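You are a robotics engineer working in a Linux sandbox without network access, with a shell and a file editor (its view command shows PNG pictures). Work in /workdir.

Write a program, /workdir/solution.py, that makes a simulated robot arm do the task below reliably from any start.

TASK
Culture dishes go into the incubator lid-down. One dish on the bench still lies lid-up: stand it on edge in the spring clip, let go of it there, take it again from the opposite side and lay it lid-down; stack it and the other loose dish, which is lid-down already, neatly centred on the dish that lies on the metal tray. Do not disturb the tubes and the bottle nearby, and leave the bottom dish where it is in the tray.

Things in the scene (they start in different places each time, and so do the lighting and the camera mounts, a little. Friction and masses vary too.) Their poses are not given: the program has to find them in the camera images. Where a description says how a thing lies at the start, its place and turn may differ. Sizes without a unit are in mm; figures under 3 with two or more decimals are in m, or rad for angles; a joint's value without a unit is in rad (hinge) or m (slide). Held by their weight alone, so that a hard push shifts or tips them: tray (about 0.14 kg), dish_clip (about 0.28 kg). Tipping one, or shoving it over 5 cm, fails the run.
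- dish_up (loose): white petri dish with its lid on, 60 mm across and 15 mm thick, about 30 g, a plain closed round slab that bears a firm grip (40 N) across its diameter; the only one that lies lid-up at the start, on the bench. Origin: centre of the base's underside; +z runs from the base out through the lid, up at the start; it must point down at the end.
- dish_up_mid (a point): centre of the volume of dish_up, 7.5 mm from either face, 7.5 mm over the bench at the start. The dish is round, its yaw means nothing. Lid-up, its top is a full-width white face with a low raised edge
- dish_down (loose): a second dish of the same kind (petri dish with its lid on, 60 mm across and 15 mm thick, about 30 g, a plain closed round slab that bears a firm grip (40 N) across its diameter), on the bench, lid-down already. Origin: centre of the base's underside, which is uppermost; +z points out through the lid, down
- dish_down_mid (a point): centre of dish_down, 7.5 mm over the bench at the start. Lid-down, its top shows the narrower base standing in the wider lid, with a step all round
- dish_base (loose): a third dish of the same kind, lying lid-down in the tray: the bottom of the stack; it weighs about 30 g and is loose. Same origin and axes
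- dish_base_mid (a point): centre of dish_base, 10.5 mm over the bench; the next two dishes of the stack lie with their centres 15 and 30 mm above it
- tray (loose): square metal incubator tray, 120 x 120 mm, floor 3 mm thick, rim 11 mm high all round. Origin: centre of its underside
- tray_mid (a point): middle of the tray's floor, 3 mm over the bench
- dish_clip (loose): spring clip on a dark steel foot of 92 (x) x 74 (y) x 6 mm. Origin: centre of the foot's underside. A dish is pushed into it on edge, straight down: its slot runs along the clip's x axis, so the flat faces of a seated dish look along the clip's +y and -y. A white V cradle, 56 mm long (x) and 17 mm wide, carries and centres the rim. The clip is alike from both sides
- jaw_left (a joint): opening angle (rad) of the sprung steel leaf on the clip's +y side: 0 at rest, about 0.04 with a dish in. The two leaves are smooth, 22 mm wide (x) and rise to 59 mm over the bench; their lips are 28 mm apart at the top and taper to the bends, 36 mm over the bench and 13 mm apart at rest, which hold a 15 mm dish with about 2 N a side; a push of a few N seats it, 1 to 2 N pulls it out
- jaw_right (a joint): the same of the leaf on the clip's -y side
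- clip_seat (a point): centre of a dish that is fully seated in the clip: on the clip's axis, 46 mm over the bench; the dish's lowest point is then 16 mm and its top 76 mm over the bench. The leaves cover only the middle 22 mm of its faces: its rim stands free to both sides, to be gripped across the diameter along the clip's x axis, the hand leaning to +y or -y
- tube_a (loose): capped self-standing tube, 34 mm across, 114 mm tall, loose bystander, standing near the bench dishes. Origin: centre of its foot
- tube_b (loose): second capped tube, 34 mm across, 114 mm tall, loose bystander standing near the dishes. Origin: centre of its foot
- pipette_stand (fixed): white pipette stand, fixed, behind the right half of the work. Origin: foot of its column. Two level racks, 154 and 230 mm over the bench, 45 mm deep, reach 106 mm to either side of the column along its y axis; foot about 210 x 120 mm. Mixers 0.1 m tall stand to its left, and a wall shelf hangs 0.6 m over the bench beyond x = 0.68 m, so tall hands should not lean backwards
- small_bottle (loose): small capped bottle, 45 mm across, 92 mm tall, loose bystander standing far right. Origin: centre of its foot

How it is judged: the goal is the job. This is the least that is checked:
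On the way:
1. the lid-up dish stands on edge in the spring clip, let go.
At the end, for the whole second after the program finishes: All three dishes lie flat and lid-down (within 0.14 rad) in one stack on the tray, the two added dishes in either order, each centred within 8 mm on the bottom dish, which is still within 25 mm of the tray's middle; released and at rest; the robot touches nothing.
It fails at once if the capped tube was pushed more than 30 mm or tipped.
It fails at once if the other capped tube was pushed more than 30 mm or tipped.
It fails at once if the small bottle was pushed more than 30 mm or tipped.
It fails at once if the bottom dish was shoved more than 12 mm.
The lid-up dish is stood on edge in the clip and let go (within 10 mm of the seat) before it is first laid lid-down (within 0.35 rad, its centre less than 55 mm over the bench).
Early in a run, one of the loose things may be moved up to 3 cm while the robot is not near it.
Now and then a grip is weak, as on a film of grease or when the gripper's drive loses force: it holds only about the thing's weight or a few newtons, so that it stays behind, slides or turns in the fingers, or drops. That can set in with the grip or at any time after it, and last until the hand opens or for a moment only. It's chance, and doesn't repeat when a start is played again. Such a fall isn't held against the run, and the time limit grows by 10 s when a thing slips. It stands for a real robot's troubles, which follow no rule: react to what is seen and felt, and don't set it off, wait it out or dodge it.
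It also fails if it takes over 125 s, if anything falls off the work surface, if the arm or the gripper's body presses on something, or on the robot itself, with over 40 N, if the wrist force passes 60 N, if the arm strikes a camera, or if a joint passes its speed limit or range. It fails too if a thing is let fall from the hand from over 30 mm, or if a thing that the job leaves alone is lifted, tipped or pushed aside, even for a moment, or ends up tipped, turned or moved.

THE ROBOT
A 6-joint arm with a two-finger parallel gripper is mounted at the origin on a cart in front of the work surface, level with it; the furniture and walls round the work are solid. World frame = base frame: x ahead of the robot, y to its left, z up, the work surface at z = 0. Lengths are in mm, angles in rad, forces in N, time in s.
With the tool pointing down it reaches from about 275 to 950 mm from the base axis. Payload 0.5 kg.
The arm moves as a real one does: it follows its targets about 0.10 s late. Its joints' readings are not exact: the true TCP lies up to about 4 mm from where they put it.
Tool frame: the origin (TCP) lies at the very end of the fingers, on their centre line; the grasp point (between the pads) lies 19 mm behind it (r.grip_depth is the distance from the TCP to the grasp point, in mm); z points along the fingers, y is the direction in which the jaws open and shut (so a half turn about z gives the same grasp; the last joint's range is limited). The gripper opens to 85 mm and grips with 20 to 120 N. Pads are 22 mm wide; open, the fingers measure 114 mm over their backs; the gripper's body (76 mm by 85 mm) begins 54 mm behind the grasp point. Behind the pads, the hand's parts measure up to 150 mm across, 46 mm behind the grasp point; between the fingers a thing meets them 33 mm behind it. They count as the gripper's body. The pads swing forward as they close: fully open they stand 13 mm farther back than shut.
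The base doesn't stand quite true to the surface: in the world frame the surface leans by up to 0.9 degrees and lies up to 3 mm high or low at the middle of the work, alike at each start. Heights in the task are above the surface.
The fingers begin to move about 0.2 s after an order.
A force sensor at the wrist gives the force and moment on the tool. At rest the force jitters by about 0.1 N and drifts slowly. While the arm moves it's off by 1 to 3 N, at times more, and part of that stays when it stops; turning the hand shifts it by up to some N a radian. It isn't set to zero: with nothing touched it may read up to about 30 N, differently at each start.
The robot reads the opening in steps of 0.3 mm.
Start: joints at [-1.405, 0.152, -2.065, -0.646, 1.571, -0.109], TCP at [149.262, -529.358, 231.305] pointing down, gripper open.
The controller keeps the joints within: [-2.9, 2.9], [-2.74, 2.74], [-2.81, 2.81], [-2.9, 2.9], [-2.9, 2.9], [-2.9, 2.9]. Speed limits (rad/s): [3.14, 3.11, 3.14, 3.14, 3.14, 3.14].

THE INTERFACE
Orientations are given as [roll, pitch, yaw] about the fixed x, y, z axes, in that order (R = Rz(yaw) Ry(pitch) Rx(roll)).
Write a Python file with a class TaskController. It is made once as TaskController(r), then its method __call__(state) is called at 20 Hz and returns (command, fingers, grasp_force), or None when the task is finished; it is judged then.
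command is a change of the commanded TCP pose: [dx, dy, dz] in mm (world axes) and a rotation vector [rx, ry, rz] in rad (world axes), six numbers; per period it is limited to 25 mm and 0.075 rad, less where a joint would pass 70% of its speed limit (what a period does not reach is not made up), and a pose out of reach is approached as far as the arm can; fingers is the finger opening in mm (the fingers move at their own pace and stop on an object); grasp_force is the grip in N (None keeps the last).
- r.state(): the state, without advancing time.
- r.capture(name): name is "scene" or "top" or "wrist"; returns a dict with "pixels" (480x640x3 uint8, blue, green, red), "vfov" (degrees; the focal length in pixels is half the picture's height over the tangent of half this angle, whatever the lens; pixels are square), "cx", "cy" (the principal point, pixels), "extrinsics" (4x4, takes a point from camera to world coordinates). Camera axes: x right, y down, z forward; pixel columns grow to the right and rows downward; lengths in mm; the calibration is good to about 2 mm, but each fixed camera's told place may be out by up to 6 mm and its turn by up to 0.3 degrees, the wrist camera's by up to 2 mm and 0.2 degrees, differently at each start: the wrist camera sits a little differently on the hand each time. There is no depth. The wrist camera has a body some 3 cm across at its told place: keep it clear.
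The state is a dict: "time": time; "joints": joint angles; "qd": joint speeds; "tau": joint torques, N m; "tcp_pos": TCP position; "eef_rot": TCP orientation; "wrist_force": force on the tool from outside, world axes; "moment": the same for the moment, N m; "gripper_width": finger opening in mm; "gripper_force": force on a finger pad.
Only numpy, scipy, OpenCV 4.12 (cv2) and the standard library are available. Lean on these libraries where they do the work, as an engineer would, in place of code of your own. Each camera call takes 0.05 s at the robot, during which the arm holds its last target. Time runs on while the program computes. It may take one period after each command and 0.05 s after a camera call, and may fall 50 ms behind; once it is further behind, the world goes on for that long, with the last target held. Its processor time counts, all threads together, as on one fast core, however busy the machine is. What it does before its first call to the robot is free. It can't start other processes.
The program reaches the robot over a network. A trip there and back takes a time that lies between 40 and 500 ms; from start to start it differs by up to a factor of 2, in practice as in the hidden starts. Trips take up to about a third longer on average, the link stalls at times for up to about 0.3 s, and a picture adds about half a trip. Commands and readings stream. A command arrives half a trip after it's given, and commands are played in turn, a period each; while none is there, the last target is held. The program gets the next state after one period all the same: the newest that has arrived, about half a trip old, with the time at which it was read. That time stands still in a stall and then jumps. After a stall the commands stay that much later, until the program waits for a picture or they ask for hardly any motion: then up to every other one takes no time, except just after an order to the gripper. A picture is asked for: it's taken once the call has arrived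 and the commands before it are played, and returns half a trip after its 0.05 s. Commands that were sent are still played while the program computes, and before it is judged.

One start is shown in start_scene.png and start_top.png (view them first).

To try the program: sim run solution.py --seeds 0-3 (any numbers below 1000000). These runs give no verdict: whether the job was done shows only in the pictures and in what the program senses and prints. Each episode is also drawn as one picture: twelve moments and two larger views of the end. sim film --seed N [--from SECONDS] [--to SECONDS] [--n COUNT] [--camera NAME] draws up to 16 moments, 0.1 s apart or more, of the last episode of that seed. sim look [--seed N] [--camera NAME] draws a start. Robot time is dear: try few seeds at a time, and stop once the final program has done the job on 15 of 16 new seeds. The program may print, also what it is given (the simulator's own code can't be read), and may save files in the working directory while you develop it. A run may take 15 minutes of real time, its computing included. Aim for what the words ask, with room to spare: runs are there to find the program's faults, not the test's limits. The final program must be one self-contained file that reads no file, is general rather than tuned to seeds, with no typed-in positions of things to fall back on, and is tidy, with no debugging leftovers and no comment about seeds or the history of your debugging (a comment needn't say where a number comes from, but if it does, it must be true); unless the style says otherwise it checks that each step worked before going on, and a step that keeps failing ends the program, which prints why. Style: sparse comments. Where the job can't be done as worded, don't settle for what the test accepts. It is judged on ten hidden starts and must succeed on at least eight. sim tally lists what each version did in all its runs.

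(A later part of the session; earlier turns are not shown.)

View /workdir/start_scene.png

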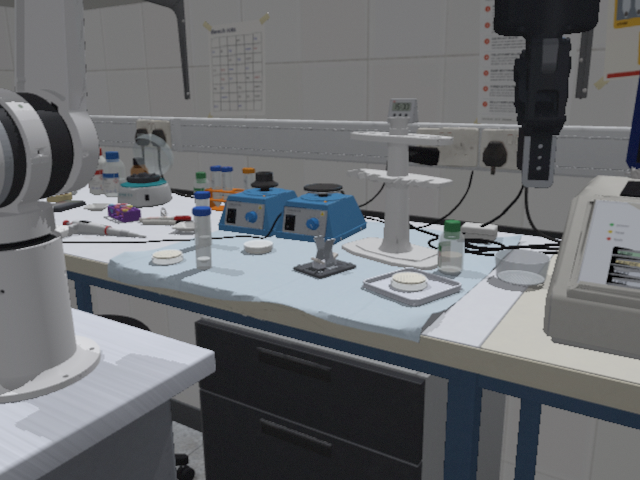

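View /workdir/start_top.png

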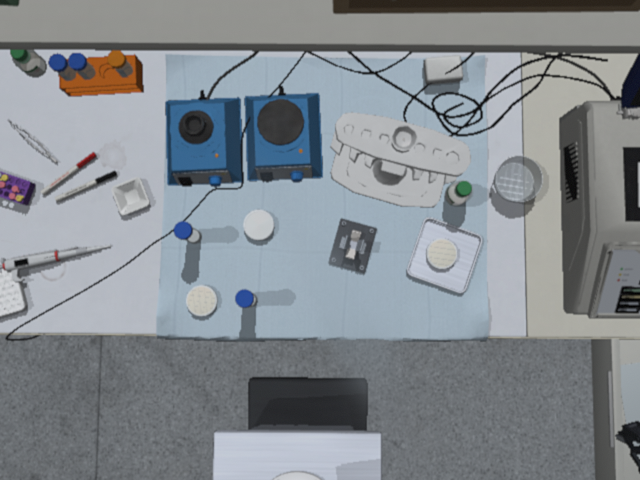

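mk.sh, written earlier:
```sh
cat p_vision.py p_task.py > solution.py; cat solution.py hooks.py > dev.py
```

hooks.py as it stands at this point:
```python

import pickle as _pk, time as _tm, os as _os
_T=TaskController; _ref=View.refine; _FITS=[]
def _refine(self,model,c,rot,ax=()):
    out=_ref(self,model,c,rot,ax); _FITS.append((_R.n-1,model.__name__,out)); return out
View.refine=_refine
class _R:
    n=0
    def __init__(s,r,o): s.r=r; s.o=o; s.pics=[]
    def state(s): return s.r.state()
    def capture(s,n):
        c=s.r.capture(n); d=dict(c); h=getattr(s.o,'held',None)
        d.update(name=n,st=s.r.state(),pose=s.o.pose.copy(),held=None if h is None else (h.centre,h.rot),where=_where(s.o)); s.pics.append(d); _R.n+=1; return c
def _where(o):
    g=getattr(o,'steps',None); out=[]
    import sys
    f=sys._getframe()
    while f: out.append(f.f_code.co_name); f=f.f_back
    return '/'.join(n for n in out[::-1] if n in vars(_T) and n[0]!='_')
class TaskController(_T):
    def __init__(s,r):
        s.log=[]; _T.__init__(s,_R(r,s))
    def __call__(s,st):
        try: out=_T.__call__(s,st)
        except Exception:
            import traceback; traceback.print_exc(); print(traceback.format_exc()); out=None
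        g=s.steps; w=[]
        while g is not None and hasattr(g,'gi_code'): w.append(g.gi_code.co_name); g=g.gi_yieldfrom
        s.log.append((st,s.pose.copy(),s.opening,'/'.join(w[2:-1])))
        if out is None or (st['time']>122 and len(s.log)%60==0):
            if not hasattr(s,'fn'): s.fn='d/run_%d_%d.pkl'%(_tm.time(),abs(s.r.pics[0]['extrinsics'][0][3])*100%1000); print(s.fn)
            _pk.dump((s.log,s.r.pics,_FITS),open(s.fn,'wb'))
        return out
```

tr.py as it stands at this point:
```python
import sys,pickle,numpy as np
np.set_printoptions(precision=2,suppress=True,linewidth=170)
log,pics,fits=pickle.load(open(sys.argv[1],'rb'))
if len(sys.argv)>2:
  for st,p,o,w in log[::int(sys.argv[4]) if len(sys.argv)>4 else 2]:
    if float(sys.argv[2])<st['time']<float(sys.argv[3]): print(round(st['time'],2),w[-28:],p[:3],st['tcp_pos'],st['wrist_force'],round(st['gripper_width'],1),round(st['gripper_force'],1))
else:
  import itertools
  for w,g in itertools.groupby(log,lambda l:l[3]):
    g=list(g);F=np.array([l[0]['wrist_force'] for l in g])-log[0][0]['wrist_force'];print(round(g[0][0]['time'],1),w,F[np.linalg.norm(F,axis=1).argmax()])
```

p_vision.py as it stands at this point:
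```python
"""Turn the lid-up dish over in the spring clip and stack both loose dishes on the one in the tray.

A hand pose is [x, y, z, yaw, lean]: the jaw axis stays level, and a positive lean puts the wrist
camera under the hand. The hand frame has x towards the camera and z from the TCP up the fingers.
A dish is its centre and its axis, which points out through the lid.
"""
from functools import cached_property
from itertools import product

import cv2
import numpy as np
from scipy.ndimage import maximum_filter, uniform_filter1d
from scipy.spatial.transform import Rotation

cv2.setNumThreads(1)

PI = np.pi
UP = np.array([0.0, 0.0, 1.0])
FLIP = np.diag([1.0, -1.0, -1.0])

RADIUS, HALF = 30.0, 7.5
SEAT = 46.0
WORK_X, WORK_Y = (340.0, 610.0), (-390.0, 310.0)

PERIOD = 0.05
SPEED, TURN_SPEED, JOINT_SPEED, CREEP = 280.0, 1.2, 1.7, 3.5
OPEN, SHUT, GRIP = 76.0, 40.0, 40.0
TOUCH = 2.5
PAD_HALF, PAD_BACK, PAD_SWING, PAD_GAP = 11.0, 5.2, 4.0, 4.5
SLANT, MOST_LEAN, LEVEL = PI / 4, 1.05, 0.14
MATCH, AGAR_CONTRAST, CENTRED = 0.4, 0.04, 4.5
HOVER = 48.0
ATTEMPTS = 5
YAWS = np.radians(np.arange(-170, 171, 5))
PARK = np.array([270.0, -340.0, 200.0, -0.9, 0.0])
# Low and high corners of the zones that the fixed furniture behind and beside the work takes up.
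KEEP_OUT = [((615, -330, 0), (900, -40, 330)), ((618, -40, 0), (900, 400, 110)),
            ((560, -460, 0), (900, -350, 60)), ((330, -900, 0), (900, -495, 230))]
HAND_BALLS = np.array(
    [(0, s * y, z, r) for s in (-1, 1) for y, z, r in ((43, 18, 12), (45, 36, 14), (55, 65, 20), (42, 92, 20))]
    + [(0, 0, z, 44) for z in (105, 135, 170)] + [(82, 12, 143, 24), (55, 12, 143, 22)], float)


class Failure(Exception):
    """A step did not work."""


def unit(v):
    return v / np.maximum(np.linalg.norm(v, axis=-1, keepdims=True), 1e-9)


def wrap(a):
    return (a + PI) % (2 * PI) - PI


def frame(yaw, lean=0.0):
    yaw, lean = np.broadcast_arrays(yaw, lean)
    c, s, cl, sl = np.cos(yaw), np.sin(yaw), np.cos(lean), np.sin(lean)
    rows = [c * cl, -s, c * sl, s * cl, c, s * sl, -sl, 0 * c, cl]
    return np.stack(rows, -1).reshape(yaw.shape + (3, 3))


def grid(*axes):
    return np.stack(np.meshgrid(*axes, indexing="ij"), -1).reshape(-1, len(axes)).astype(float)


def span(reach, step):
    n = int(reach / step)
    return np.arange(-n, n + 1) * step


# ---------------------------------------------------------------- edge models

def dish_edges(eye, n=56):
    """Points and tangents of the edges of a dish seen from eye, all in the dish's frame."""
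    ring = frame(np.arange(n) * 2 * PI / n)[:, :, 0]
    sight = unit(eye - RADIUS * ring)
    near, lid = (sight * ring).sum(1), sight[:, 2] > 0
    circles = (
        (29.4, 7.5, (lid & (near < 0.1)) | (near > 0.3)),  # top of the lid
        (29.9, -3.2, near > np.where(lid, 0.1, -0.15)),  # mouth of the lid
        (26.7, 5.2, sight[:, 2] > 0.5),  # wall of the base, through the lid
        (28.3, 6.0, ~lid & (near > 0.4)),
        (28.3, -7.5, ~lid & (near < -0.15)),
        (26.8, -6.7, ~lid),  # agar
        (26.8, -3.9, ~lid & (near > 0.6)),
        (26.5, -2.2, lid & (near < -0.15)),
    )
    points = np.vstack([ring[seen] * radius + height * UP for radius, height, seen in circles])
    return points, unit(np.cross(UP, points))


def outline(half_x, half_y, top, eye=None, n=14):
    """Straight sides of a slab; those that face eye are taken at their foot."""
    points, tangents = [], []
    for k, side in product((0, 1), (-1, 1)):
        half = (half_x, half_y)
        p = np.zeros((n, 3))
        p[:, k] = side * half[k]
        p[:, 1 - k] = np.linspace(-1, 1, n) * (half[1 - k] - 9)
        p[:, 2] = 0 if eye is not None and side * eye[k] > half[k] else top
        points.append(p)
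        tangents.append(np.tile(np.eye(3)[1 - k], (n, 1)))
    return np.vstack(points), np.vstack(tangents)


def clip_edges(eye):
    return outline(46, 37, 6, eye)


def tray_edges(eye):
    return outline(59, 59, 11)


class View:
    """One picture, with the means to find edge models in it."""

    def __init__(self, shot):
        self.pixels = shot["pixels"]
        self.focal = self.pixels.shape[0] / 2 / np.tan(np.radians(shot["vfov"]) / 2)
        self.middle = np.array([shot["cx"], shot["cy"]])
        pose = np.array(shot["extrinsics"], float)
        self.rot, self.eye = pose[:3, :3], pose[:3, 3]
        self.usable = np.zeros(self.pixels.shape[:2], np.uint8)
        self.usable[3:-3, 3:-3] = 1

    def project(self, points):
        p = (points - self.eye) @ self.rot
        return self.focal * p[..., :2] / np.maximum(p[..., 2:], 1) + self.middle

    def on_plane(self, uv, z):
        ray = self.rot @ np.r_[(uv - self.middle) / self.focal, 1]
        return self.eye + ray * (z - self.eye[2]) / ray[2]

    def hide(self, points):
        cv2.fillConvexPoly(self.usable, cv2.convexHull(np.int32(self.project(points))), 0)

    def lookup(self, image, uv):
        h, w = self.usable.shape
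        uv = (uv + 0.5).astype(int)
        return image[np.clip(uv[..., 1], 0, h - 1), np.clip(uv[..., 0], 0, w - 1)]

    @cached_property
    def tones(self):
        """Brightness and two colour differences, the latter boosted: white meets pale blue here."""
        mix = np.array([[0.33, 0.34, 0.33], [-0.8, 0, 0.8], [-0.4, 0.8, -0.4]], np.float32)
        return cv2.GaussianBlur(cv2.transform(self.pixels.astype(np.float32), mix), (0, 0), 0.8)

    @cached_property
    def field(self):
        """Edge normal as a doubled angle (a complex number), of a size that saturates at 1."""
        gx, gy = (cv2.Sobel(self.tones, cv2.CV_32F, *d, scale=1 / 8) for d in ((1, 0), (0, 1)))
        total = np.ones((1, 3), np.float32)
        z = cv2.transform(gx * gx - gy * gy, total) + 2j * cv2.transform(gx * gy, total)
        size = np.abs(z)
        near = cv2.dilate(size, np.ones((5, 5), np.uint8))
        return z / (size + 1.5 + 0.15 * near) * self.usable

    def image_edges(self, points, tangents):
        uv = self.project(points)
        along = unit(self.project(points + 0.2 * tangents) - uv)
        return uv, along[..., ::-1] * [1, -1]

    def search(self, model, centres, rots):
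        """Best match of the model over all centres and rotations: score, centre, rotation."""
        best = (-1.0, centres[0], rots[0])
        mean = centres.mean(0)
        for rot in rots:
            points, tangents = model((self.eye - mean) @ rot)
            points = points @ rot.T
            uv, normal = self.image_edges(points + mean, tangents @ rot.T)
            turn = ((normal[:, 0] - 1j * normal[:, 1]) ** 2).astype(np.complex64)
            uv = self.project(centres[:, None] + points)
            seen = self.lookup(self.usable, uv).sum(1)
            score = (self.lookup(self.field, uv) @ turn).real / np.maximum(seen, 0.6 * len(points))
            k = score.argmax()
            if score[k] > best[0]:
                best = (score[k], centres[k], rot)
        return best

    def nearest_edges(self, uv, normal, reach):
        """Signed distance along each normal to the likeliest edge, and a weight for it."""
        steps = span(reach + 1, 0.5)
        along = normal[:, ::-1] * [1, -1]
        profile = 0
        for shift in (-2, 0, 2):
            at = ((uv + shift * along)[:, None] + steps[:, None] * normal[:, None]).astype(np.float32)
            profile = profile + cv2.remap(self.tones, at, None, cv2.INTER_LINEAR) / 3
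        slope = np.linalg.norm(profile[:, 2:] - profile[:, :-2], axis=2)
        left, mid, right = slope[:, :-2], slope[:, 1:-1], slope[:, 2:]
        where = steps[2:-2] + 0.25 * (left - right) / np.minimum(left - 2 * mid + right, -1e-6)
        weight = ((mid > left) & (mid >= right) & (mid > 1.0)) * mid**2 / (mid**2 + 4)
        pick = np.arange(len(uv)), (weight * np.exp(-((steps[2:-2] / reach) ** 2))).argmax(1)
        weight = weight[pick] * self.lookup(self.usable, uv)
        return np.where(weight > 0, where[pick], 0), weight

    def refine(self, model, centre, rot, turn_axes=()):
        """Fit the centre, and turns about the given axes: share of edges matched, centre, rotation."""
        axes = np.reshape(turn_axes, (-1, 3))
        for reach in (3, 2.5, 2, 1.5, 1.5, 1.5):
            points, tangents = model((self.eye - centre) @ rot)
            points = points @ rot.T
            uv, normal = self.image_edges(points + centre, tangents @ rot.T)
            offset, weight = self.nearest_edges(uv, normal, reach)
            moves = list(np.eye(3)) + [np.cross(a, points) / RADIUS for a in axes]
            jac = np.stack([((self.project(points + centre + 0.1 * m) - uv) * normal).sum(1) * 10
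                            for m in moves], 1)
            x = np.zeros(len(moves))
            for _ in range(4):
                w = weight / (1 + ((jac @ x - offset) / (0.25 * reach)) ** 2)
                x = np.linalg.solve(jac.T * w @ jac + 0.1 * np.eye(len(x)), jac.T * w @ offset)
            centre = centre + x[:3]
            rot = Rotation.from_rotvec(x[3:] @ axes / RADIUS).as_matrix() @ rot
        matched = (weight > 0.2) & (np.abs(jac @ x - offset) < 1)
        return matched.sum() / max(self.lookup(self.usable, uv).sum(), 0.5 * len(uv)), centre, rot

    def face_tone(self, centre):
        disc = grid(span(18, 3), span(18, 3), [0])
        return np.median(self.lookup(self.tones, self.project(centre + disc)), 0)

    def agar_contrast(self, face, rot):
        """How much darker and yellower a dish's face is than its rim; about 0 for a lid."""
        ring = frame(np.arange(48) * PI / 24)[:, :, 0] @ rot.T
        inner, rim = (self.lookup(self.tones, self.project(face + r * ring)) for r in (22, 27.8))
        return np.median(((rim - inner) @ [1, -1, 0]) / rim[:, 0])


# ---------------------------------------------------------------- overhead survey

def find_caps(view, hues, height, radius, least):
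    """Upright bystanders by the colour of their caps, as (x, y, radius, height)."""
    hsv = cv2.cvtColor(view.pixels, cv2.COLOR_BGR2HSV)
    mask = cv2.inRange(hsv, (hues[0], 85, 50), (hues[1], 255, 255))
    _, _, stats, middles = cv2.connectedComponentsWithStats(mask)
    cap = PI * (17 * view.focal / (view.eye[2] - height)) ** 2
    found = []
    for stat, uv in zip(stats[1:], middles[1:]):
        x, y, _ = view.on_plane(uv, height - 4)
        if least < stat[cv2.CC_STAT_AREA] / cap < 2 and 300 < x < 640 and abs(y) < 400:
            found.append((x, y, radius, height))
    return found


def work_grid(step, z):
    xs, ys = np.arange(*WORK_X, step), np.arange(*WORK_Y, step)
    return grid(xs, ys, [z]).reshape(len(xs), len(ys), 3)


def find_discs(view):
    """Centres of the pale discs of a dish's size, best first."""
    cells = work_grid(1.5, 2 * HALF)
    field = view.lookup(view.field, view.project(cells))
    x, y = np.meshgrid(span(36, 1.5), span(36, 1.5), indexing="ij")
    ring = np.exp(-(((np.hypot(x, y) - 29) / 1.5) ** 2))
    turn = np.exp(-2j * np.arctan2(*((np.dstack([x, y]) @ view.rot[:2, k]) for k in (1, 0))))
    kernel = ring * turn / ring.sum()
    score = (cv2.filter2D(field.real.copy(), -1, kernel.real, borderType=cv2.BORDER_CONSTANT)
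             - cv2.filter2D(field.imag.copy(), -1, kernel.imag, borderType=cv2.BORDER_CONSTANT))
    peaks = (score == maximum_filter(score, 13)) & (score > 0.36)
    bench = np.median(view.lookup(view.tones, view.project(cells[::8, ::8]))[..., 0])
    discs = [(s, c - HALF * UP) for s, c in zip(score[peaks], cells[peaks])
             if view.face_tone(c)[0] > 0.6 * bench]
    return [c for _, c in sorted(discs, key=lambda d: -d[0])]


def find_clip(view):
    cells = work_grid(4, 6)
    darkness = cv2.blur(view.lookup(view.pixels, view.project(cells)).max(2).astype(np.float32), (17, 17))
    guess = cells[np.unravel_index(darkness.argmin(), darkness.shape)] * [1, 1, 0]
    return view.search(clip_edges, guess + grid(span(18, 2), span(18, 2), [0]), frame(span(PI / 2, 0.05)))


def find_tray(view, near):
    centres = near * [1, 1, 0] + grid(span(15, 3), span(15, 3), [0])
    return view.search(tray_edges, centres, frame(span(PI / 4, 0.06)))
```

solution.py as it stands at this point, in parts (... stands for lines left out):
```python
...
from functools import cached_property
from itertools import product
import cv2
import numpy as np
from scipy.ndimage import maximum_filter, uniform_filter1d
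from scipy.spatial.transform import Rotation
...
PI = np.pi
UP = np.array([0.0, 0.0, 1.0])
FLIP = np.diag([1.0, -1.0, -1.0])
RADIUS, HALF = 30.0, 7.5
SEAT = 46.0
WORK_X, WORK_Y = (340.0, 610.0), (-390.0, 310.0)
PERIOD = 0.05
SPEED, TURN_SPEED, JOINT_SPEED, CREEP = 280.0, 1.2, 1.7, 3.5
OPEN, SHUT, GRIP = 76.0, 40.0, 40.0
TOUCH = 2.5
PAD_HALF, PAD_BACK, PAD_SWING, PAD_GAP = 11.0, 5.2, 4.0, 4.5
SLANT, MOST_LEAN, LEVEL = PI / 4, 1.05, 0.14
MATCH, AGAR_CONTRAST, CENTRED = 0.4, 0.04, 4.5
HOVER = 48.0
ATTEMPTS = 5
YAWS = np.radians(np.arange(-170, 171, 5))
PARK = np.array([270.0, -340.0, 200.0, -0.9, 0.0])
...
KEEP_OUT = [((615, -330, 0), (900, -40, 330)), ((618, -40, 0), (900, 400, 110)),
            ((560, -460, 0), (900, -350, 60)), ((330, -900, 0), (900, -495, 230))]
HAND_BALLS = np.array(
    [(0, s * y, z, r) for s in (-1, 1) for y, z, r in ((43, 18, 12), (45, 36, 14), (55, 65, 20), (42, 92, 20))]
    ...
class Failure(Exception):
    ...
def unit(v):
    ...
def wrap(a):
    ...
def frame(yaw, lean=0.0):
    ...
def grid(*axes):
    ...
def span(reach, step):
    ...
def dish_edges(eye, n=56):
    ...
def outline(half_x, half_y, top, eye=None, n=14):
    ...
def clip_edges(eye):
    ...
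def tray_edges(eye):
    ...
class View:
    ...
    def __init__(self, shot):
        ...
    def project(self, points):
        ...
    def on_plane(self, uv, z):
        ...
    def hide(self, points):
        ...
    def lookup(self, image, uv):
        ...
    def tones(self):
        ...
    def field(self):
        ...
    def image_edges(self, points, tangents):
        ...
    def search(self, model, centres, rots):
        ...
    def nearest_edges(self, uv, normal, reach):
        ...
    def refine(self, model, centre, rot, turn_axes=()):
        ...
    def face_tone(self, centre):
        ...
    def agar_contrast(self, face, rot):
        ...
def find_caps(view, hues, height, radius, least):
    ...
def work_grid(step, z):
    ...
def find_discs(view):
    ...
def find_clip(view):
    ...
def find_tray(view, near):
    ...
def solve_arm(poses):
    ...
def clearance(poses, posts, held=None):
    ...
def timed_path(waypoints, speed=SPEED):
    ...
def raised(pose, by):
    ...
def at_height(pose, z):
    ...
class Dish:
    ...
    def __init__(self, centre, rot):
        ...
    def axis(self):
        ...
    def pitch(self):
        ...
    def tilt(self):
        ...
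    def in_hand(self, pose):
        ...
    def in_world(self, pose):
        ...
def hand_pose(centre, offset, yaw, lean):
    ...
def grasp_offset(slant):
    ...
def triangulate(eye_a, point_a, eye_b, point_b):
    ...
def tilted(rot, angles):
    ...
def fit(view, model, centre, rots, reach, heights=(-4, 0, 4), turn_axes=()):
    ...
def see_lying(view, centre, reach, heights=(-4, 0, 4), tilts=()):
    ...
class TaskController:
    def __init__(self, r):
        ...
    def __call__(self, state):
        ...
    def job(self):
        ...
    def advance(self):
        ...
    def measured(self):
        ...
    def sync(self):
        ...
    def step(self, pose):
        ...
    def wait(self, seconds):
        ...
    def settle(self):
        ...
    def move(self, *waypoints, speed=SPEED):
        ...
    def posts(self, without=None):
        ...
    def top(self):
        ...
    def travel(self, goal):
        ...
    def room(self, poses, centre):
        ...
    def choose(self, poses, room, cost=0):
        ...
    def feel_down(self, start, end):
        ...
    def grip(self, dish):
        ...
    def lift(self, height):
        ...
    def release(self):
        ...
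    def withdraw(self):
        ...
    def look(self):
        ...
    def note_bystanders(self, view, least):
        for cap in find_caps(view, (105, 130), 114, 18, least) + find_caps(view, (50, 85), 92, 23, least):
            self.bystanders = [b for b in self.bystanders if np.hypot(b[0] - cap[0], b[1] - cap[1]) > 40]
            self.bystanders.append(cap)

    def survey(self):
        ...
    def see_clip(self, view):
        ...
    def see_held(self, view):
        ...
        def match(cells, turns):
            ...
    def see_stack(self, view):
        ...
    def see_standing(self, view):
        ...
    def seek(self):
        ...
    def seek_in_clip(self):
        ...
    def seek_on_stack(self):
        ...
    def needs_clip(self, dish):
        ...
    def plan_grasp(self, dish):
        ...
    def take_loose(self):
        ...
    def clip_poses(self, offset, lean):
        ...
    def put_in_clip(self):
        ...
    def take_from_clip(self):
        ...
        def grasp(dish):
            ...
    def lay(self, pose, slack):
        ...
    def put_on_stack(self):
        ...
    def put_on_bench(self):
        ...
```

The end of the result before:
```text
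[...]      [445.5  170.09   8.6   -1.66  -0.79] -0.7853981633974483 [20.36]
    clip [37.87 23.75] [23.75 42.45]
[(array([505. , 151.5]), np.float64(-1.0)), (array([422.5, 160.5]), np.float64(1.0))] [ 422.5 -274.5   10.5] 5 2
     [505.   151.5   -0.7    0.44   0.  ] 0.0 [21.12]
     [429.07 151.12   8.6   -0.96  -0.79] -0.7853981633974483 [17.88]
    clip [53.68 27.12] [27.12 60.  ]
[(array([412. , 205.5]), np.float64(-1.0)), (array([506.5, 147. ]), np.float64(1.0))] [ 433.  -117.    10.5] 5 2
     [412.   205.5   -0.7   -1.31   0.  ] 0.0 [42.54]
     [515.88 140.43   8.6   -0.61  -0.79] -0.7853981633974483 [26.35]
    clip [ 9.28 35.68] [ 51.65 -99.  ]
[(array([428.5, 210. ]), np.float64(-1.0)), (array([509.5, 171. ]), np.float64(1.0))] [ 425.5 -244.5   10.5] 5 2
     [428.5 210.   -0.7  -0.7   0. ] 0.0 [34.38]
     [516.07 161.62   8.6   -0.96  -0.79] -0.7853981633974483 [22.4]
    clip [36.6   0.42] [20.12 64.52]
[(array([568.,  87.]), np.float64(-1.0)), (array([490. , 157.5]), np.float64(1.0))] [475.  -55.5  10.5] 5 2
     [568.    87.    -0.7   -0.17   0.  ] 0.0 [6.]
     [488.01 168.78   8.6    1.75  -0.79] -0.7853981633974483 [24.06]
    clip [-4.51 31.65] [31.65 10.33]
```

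```bash
cd /workdir; python3 - <<'E'
from solution import *
import pickle,glob
for f in sorted(glob.glob('d/start_*')):
    v=View(pickle.load(open(f,'rb'))['top']); hsv=cv2.cvtColor(v.pixels,cv2.COLOR_BGR2HSV)
    print([(int(c[0]),hsv[tuple(np.int32(v.project(np.r_[c[:2],110]))[::-1])].tolist()) for c in find_caps(v,(105,130),114,18,.3)])
E
cat > hooks.py <<'E'

import pickle as _pk, time as _tm, sys as _sys
_T=TaskController; _ref=View.refine; _OUT=[]
def _put(*a): _pk.dump(a,_OUT[0]); _OUT[0].flush()
def _refine(self,model,c,rot,ax=()):
    out=_ref(self,model,c,rot,ax); _put('fit',(self.idx,model.__name__,out)); return out
View.refine=_refine
_vi=View.__init__
def _init(self,shot): _vi(self,shot); self.idx=_R.n-1
View.__init__=_init
_tri=triangulate
def triangulate(a,b,c,d):
    z=_tri(a,b,c,d); _put('note','far %.1f near %.1f tri %.1f'%(b[2],d[2],z)); return z
_ac=View.agar_contrast
def _agar(self,f,r):
    z=_ac(self,f,r); _put('note','agar %.3f'%z); return z
View.agar_contrast=_agar
class _R:
    n=0
    def __init__(s,r,o): s.r=r; s.o=o
    def state(s): return s.r.state()
    def capture(s,n):
        c=s.r.capture(n); d=dict(c); h=getattr(s.o,'held',None)
        if not _OUT:
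            fn='d/run_%d_%d.pkl'%(_tm.time(),abs(c['extrinsics'][0][3])*100%1000); print(fn); _OUT.append(open(fn,'wb'))
        d.update(name=n,st=s.r.state(),pose=s.o.pose.copy(),held=None if h is None else (h.centre,h.rot),where=_where()); _put('pic',d); _R.n+=1; return c
def _where():
    out=[]; f=_sys._getframe()
    while f: out.append(f.f_code.co_name); f=f.f_back
    return '/'.join([n for n in out[::-1] if n in vars(_T) and n[0]!='_' and n not in('job','advance','look')])
class TaskController(_T):
    def __init__(s,r):
        _OUT.clear(); _R.n=0; _T.__init__(s,_R(r,s))
    def see_held(s,v):
        h=s.held; o=_T.see_held(s,v); _put('note','held %s d=%s dp=%.2f'%(o,(s.held.centre-h.centre).round(1),s.held.pitch-h.pitch)); return o
    def see_stack(s,v):
        b=s.base; _T.see_stack(s,v); _put('note','stack %d base %s off %s'%(s.stacked,b.round(1),s.top_offset.round(1)))
    def feel_down(s,a,e):
        o=yield from _T.feel_down(s,a,e); _put('note','feel start %.1f end %.1f -> %s at %.1f'%(a[2],e,o,s.state['tcp_pos'][2])); return o
    def __call__(s,st):
        try: out=_T.__call__(s,st)
        except Exception:
            import traceback; print(traceback.format_exc()); out=None
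        g=s.steps; w=[]
        while g is not None and hasattr(g,'gi_code'): w.append(g.gi_code.co_name); g=g.gi_yieldfrom
        _put('log',(st,s.pose.copy(),s.opening,'/'.join(dict.fromkeys(x for x in w if x not in('job','advance','step')))))
        return INJECT(s,out) if 'INJECT' in globals() and out is not None else out
E
cat > ld.py <<'E'
import pickle
def load(fn):
    ev=[]; f=open(fn,'rb')
    while True:
        try: ev.append(pickle.load(f))
        except Exception: break
    return ev,[[e[1] for e in ev if e[0]==k] for k in('log','pic','fit')]
E
sed -i "s/^log,pics,fits=pickle.load(open(sys.argv\[1\],'rb'))/from ld import load\nev,(log,pics,fits)=load(sys.argv[1])/" show.py tr.py
sed -i '/print(i,c/d;/print(.      .,m/d' show.py
cat > sm.py <<'E'
import sys,numpy as np
from ld import load
np.set_printoptions(precision=1,suppress=True,linewidth=170)
for fn in sys.argv[1:]:
    ev,(log,pics,fits)=load(fn); print('==',fn); i=0; pk=(0,''); f0=log[0][0]['wrist_force']
    for k,e in ev:
        if k=='pic':
            if e['name']=='wrist': print(i,'%.1f'%e['st']['time'],e['where'],e['pose'],'w%.1f'%e['st']['gripper_width'],'pk %.0f %s'%pk if pk[0]>6 else ''); pk=(0,'')
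            i+=1
        if k=='fit': print('       ',e[1][:4],'%.2f'%e[2][0],e[2][1],np.round(e[2][2][:,2]*10))
        if k=='note': print('      *',e)
        if k=='log': pk=max(pk,(np.linalg.norm(e[0]['wrist_force']-f0),e[3]))
E
```

```text
[(619, [105, 178, 142]), (609, [105, 178, 155]), (562, [110, 175, 146]), (406, [110, 177, 150])]
[(630, [104, 146, 89]), (638, [105, 144, 92]), (623, [106, 181, 148]), (613, [106, 181, 158]), (523, [111, 179, 168]), (407, [111, 179, 175])]
[(627, [105, 180, 153]), (618, [105, 180, 159]), (577, [110, 177, 161]), (390, [110, 179, 167])]
[(628, [105, 181, 145]), (619, [105, 179, 164]), (558, [110, 179, 161]), (375, [110, 179, 162])]
[(621, [106, 181, 142]), (612, [105, 187, 154]), (505, [111, 179, 170]), (382, [110, 181, 179])]
[(618, [105, 185, 143]), (609, [105, 186, 151]), (550, [110, 183, 176]), (384, [110, 183, 178])]
[(624, [107, 148, 133]), (614, [106, 157, 140]), (534, [112, 160, 164]), (397, [112, 158, 170])]
[(625, [105, 180, 132]), (615, [105, 185, 142]), (569, [110, 181, 151]), (387, [111, 184, 159])]
[(622, [106, 185, 146]), (613, [106, 188, 157]), (493, [110, 176, 174]), (368, [110, 176, 178])]
[(629, [105, 182, 143]), (620, [105, 184, 154]), (562, [110, 183, 170]), (379, [111, 180, 167])]
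```

```bash
cd /workdir; sed -i 's/and 300 < x < 640 and abs(y) < 400/and 300 < x < farthest and abs(y) < 400/; s/def find_caps(view, hues, height, radius, least):/def find_caps(view, least, hues, height, radius, farthest):/; s/outline(46, 37, 6, eye)/outline(45.6, 36.6, 6, eye)/' p_vision.py
python3 - <<'E'
s=open('p_task.py').read()
s=s.replace("find_caps(view, (105, 130), 114, 18, least) + find_caps(view, (50, 85), 92, 23, least)","find_caps(view, least, *TUBE) + find_caps(view, least, *BOTTLE)")
open('p_task.py','w').write(s)
s=open('p_vision.py').read()
s=s.replace("WORK_X, WORK_Y =","# Cap hues, height, radius, and the largest x: beyond it the blue things are the mixers' knobs.\nTUBE, BOTTLE = ((105, 130), 114, 18, 604), ((50, 85), 92, 23, 660)\nWORK_X, WORK_Y =")
open('p_vision.py','w').write(s)
E
sh mk.sh; mkdir -p old; mv d/run_* old/; sim run dev.py --seeds 3,5; python3 sm.py d/run_*
```

```text
seed 3: stopped at 145.01 s: out of time (145.01 s, 8.58 s of it while the program computed)
  peaks (forces smoothed over 0.04 s; joint_speed as a share of its limit): {'wrist_N': 11.33, 'joint_speed': 0.54}
  printed:
    d/run_1799219842_635.pkl
    At 14 s: the dish slipped out of the fingers.
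    At 82 s: the dish slid in the fingers.
    At 91 s: the dish does not stand in the clip.
    The top dish lies badly, 2.0 mm off centre.
    At 137 s: the dish slid in the fingers.
    The top dish lies badly, 3.4 mm off centre.
seed 5: ran (64.45 s, 2.31 s of it while the program computed)
  peaks (forces smoothed over 0.04 s; joint_speed as a share of its limit): {'wrist_N': 9.25, 'joint_speed': 0.48}
  printed:
    d/run_1799219842_142.pkl
    Stack finished after 63 s.
seed 3 drawn, picture: /workdir/pics/film_15_3.png
seed 5 drawn, picture: /workdir/pics/film_15_5.png
2 run
== d/run_1799219842_142.pkl
1 5.1 take_loose [374.3 200.2 151.1  -0.3  -0. ] w75.9 
        dish 0.65 [443.7 186.   10.2] [  0.   0. -10.]
        dish 0.74 [442.8 185.4   6.1] [ 0.  0. 10.]
      * agar 0.124
3 7.9 take_loose [455.7 188.1  54.6   0.2  -0.4] w75.9 
        dish 0.88 [443.1 185.4   4.1] [  0.   0. -10.]
        dish 0.61 [443.3 185.6   6.2] [ 0.  0. 10.]
      * agar 0.138
      * far 10.2 near 4.1 tri 4.1
      * feel start 1.5 end -3.2 -> False at -2.5
4 14.8 take_loose/lift [455.1 187.6  18.5   0.2  -0.4] w57.6 pk 13 take_loose/grip
        dish 0.93 [443.  185.2  21.7] [  0.  -0. -10.]
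      * held False d=[ 0.3 -0.2 -0.2] dp=0.00
5 17.9 put_on_stack [444.7 -82.6  77.9   0.2  -0.4] w57.6 
        dish 0.91 [432.5 -84.7  82.5] [  0.  -0. -10.]
      * held False d=[0.1 0.3 0.5] dp=0.00
        dish 0.78 [495.3 -81.9   6.1] [  0.   0. -10.]
      * feel start 21.0 end 13.0 -> True at 17.8
6 24.7 put_on_stack [444.7 -82.6  77.9   0.2  -0.4] w75.9 pk 9 put_on_stack/lay/release
        dish 0.82 [496.5 -82.4  21.1] [  0.   0. -10.]
        dish 0.60 [496.3 -82.3  23.5] [ 0.  0. 10.]
      * agar 0.157
      * stack 1 base [495.3 -81.9   6.1] off [ 1.2 -0.4  0. ]
7 27.8 take_loose [519.3  62.  149.2   1.5  -0.8] w75.9 
        dish 0.64 [534.  149.1   4.2] [  0.   0. -10.]
        dish 0.80 [534.6 150.7   6.5] [ 0.  0. 10.]
      * agar -0.011
9 30.2 take_loose [535.6 162.1  55.6   1.5  -0.8] w75.9 
        dish 0.83 [535.  151.6  -3.7] [  0.   0. -10.]
        dish 0.95 [534.8 151.    7.4] [ 0.  0. 10.]
      * agar 0.005
      * far 6.5 near 7.4 tri 5.2
      * feel start 7.3 end 3.4 -> False at 3.9
10 37.1 take_loose/lift [536.  162.7  24.3   1.5  -0.8] w57.6 
        dish 0.98 [536.  151.6  23.9] [-0. -0. 10.]
      * held False d=[ 1.1 -2.   0.1] dp=0.00
11 40.1 put_in_clip [ 523.9 -288.7   96.7    1.3    0.8] w57.6 
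        clip 0.27 [ 518.3 -283.4   -3. ] [ 0.  0. 10.]
        clip 0.79 [ 545.7 -311.3   -2. ] [ 0.  0. 10.]
        dish 0.86 [ 524.7 -286.2  109.5] [ 2. 10.  0.]
      * held False d=[0.8 0.5 1.6] dp=0.00
      * feel start 35.6 end 29.1 -> True at 35.1
12 49.2 take_from_clip [ 545.5 -312.4   93.8    1.3   -0.8] w75.9 pk 7 put_in_clip/release
        clip 1.00 [ 545.1 -311.4   -1.7] [ 0.  0. 10.]
        dish 0.78 [ 547.3 -310.4   40.5] [ 2. 10.  0.]
13 53.8 take_from_clip/lift [ 547.1 -311.5   87.8    1.3   -0.8] w57.6 
        dish 0.82 [ 548.2 -310.7  100.3] [ 2. 10.  0.]
      * held False d=[ 0.4 -1.   0.6] dp=0.00
14 56.4 put_on_stack [493.  -93.5  92.7   1.3   0.8] w57.6 
        dish 0.88 [496.8 -84.3  92.9] [  0.   0. -10.]
      * held False d=[-1.1 -0.5 -0.7] dp=0.00
        dish 0.85 [496.3 -83.2  22.4] [  0.   0. -10.]
      * feel start 41.7 end 33.7 -> True at 38.8
15 62.9 put_on_stack [493.  -93.5  92.7   1.3   0.8] w75.9 pk 9 put_on_stack/lay/release
        dish 0.93 [496.4 -81.9  37.1] [  0.   0. -10.]
        dish 0.55 [496.7 -80.   39.6] [ 0.  0. 10.]
      * agar 0.134
      * stack 2 base [495.1 -82.7   7.4] off [ 1.2 -0.4  0. ]
== d/run_1799219842_635.pkl
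1 5.1 take_loose [372.4 175.6 151.1   0.5  -0. ] w75.9 
        dish 1.00 [434.6 215.2   4.2] [  0.   0. -10.]
        dish 0.99 [434.6 215.3   5.9] [ 0.  0. 10.]
      * agar 0.158
3 7.7 take_loose [434.6 215.2  44.    0.5   0. ] w75.9 
        dish 0.85 [434.7 215.3   6.5] [  0.   0. -10.]
        dish 0.45 [434.9 215.4   8.6] [ 0.  0. 10.]
      * agar 0.121
      * far 4.2 near 6.5 tri 6.4
      * feel start -0.7 end -5.7 -> False at -5.0
5 22.8 take_loose [389.1 269.9 149.7  -1.    0. ] w75.9 pk 12 take_loose/grip
        dish 0.98 [433.  219.6   4.1] [ -0.   0. -10.]
        dish 0.84 [432.7 219.4   6. ] [ 1. -0. 10.]
      * agar 0.173
7 26.5 take_loose [433.  219.6  43.9   0.4   0. ] w75.9 
        dish 0.89 [432.6 217.4   6.2] [ -0.  -0. -10.]
        dish 0.56 [431.4 216.5   6. ] [3. 2. 9.]
      * agar 0.118
      * far 4.1 near 6.2 tri 10.0
      * feel start 8.3 end -5.7 -> False at -5.0
8 37.1 take_loose/lift [432.7 217.5  16.3   0.4  -0. ] w57.9 
        dish 0.86 [431.5 217.2  23.2] [ -0.  -0. -10.]
      * held False d=[ 0.1  0.1 -0.4] dp=0.00
9 40.4 put_on_stack [ 400.3 -136.7   74.4    0.4   -0. ] w57.9 
        dish 0.77 [ 400.  -136.8   83.7] [  0.   0. -10.]
      * held False d=[ 0.7 -0.1  1.1] dp=0.00
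        dish 0.86 [ 452.  -115.5    7.7] [  0.   0. -10.]
      * feel start 18.5 end 10.5 -> True at 16.1
10 46.9 put_on_stack [ 400.3 -136.7   74.4    0.4   -0. ] w75.9 
        dish 0.86 [ 452.2 -115.6   22.5] [  0.   0. -10.]
        dish 0.58 [ 452.3 -115.3   20.9] [ 0.  0. 10.]
      * agar 0.175
      * stack 1 base [ 452.  -115.5    7.7] off [ 0.2 -0.1  0. ]
11 49.8 take_loose [516.5  39.4 149.8   1.4  -0.8] w75.9 
        dish 0.62 [533.  122.6  16.6] [  0.   1. -10.]
        dish 0.88 [533.3 125.1  10. ] [-1. -1. 10.]
      * agar -0.011
13 52.8 take_loose [535.3 136.3  59.1   1.4  -0.8] w75.9 
        dish 0.69 [534.6 127.7   8.9] [ 2.  3. -9.]
        dish 1.00 [534.6 127.7   7.5] [ 0.  0. 10.]
      * agar 0.014
      * far 10.0 near 7.5 tri 1.4
      * feel start 17.6 end 4.8 -> False at 5.5
14 62.9 take_loose/lift [536.7 139.1  25.6   1.4  -0.8] w58.3 
        dish 1.00 [535.5 128.3  25. ] [-0. -0. 10.]
      * held False d=[ 1.2 -1.5 -0.2] dp=0.00
15 65.7 put_in_clip [ 474.2 -278.8   96.8    1.4    0.8] w58.3 
        clip 0.77 [ 473.7 -279.    -1.4] [ 0.  0. 10.]
        dish 0.84 [ 474.9 -277.4  109.2] [ 1. 10.  0.]
      * held False d=[0.3 0.1 1.4] dp=0.00
      * feel start 36.1 end 29.6 -> True at 37.0
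16 73.1 take_from_clip [ 473.5 -280.1   95.7    1.4   -0.8] w75.9 
        clip 1.00 [ 473.7 -280.5   -1.8] [ 0.  0. 10.]
        dish 0.63 [ 470.9 -283.    44.3] [ 1. 10.  0.]
17 77.7 take_from_clip/lift [ 470.8 -284.1   87.8    1.4   -0.8] w56.4 pk 8 take_from_clip/grip
        dish 0.70 [ 471.4 -280.4  100.3] [ 1. 10.  1.]
      * held True d=[ 2.8 -0.6 -0.7] dp=-0.05
      * feel start 35.8 end 31.3 -> True at 33.1
19 88.8 seek/seek_in_clip [ 472.2 -278.9   99.5   -1.7   -0.8] w75.9 pk 11 take_from_clip/lift/release
        clip 1.00 [ 474.  -274.6   -1.8] [ 0.  0. 10.]
        dish 0.50 [ 473.4 -275.8   45.5] [ -1. -10.   0.]
        dish 0.67 [ 472.5 -283.3   72.4] [ -1. -10.   3.]
20 91.2 take_from_clip [ 472.2 -285.5  119.1   -1.7   -1.1] w75.9 
        clip 0.75 [ 473.8 -274.7   -2.9] [ 0.  0. 10.]
        dish 0.49 [ 472.7 -277.4   43.5] [ -1. -10.   0.]
        dish 0.46 [ 473.5 -274.7   46.4] [ -1. -10.   0.]
22 97.3 seek/seek_in_clip [ 472.2 -278.9   99.5   -1.7   -0.8] w75.9 
        clip 1.00 [ 474.  -274.6   -1.7] [ 0.  0. 10.]
        dish 0.56 [ 471.2 -278.    36.3] [ -1. -10.   0.]
        dish 0.68 [ 472.9 -282.6   75.4] [ -1. -10.   3.]
23 99.8 take_from_clip [ 472.6 -284.8  122.1   -1.7   -1.1] w75.9 
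        clip 0.72 [ 473.6 -275.3   -3. ] [ 0.  0. 10.]
        dish 0.49 [ 472.9 -277.2   44. ] [ -1. -10.   0.]
        dish 0.55 [ 473.3 -274.8   47.3] [ -1. -10.  -0.]
24 105.4 take_from_clip/lift [ 473.5 -273.2   90.9   -1.7   -0.7] w56.4 
        dish 0.62 [ 473.5 -276.6   99.1] [ -1. -10.  -0.]
      * held False d=[ 0.2  0.6 -2.1] dp=0.00
25 108.0 put_on_stack [ 457.3 -107.3   96.7   -2.1    0.8] w56.4 
        dish 0.53 [ 453.7 -115.1   94. ] [ -0.  -0. -10.]
        dish 0.47 [ 452.7 -117.6   95.6] [  0.   0. -10.]
      * held False d=[-0.5  0.4 -0.2] dp=0.00
        dish 0.82 [ 453.7 -114.1   24.1] [  0.   0. -10.]
      * feel start 45.9 end 37.9 -> True at 43.7
26 114.8 put_on_stack [ 457.3 -107.3   96.7   -2.1    0.8] w75.9 pk 9 put_on_stack/lay/release
        dish 0.50 [ 454.7 -114.    23.5] [  0.   0. -10.]
        dish 0.68 [ 453.9 -116.    40.7] [ 0.  0. 10.]
      * agar 0.002
      * stack 1 base [ 453.5 -114.     9.1] off [ 0.2 -0.1  0. ]
27 118.2 take_loose [499.  -38.3 150.   -2.1  -0.8] w75.9 
        dish 0.64 [ 455.5 -113.4   35.4] [ -1.  -2. -10.]
        dish 0.83 [ 458.2 -109.2   41.9] [3. 3. 9.]
      * agar -0.001
29 123.5 take_loose [ 464.7 -100.5   86.1    0.9   -0.4] w75.9 
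        dish 0.78 [ 454.2 -114.9   41.5] [-2. -4. -9.]
        dish 0.95 [ 454.2 -114.7   40.1] [-0.  0. 10.]
      * agar -0.029
      * far 41.9 near 40.1 tri 17.1
      * feel start 28.2 end 15.4 -> False at 16.2
30 134.0 take_loose/lift [ 458.8 -110.3   36.2    1.    -0.8] w58.3 
        dish 0.21 [ 452.6 -118.4   33.8] [-0. -0. 10.]
        dish 0.66 [ 454.7 -115.9   48.1] [-2. -3.  9.]
      * held True d=[12.7 -0.8  6.1] dp=-0.34
      * feel start 16.9 end 4.9 -> True at 18.7
32 143.5 seek/seek_on_stack [427.8 -83.4  94.1  -0.9   0. ] w75.9 pk 11 take_loose/lift/release
        dish 0.68 [ 456.3 -113.    42.8] [  0.   0. -10.]
        dish 0.98 [ 456.8 -113.4   40.5] [ 0.  0. 10.]
      * agar -0.019
      * stack 1 base [ 453.5 -114.     9.1] off [ 0.2 -0.1  0. ]
```

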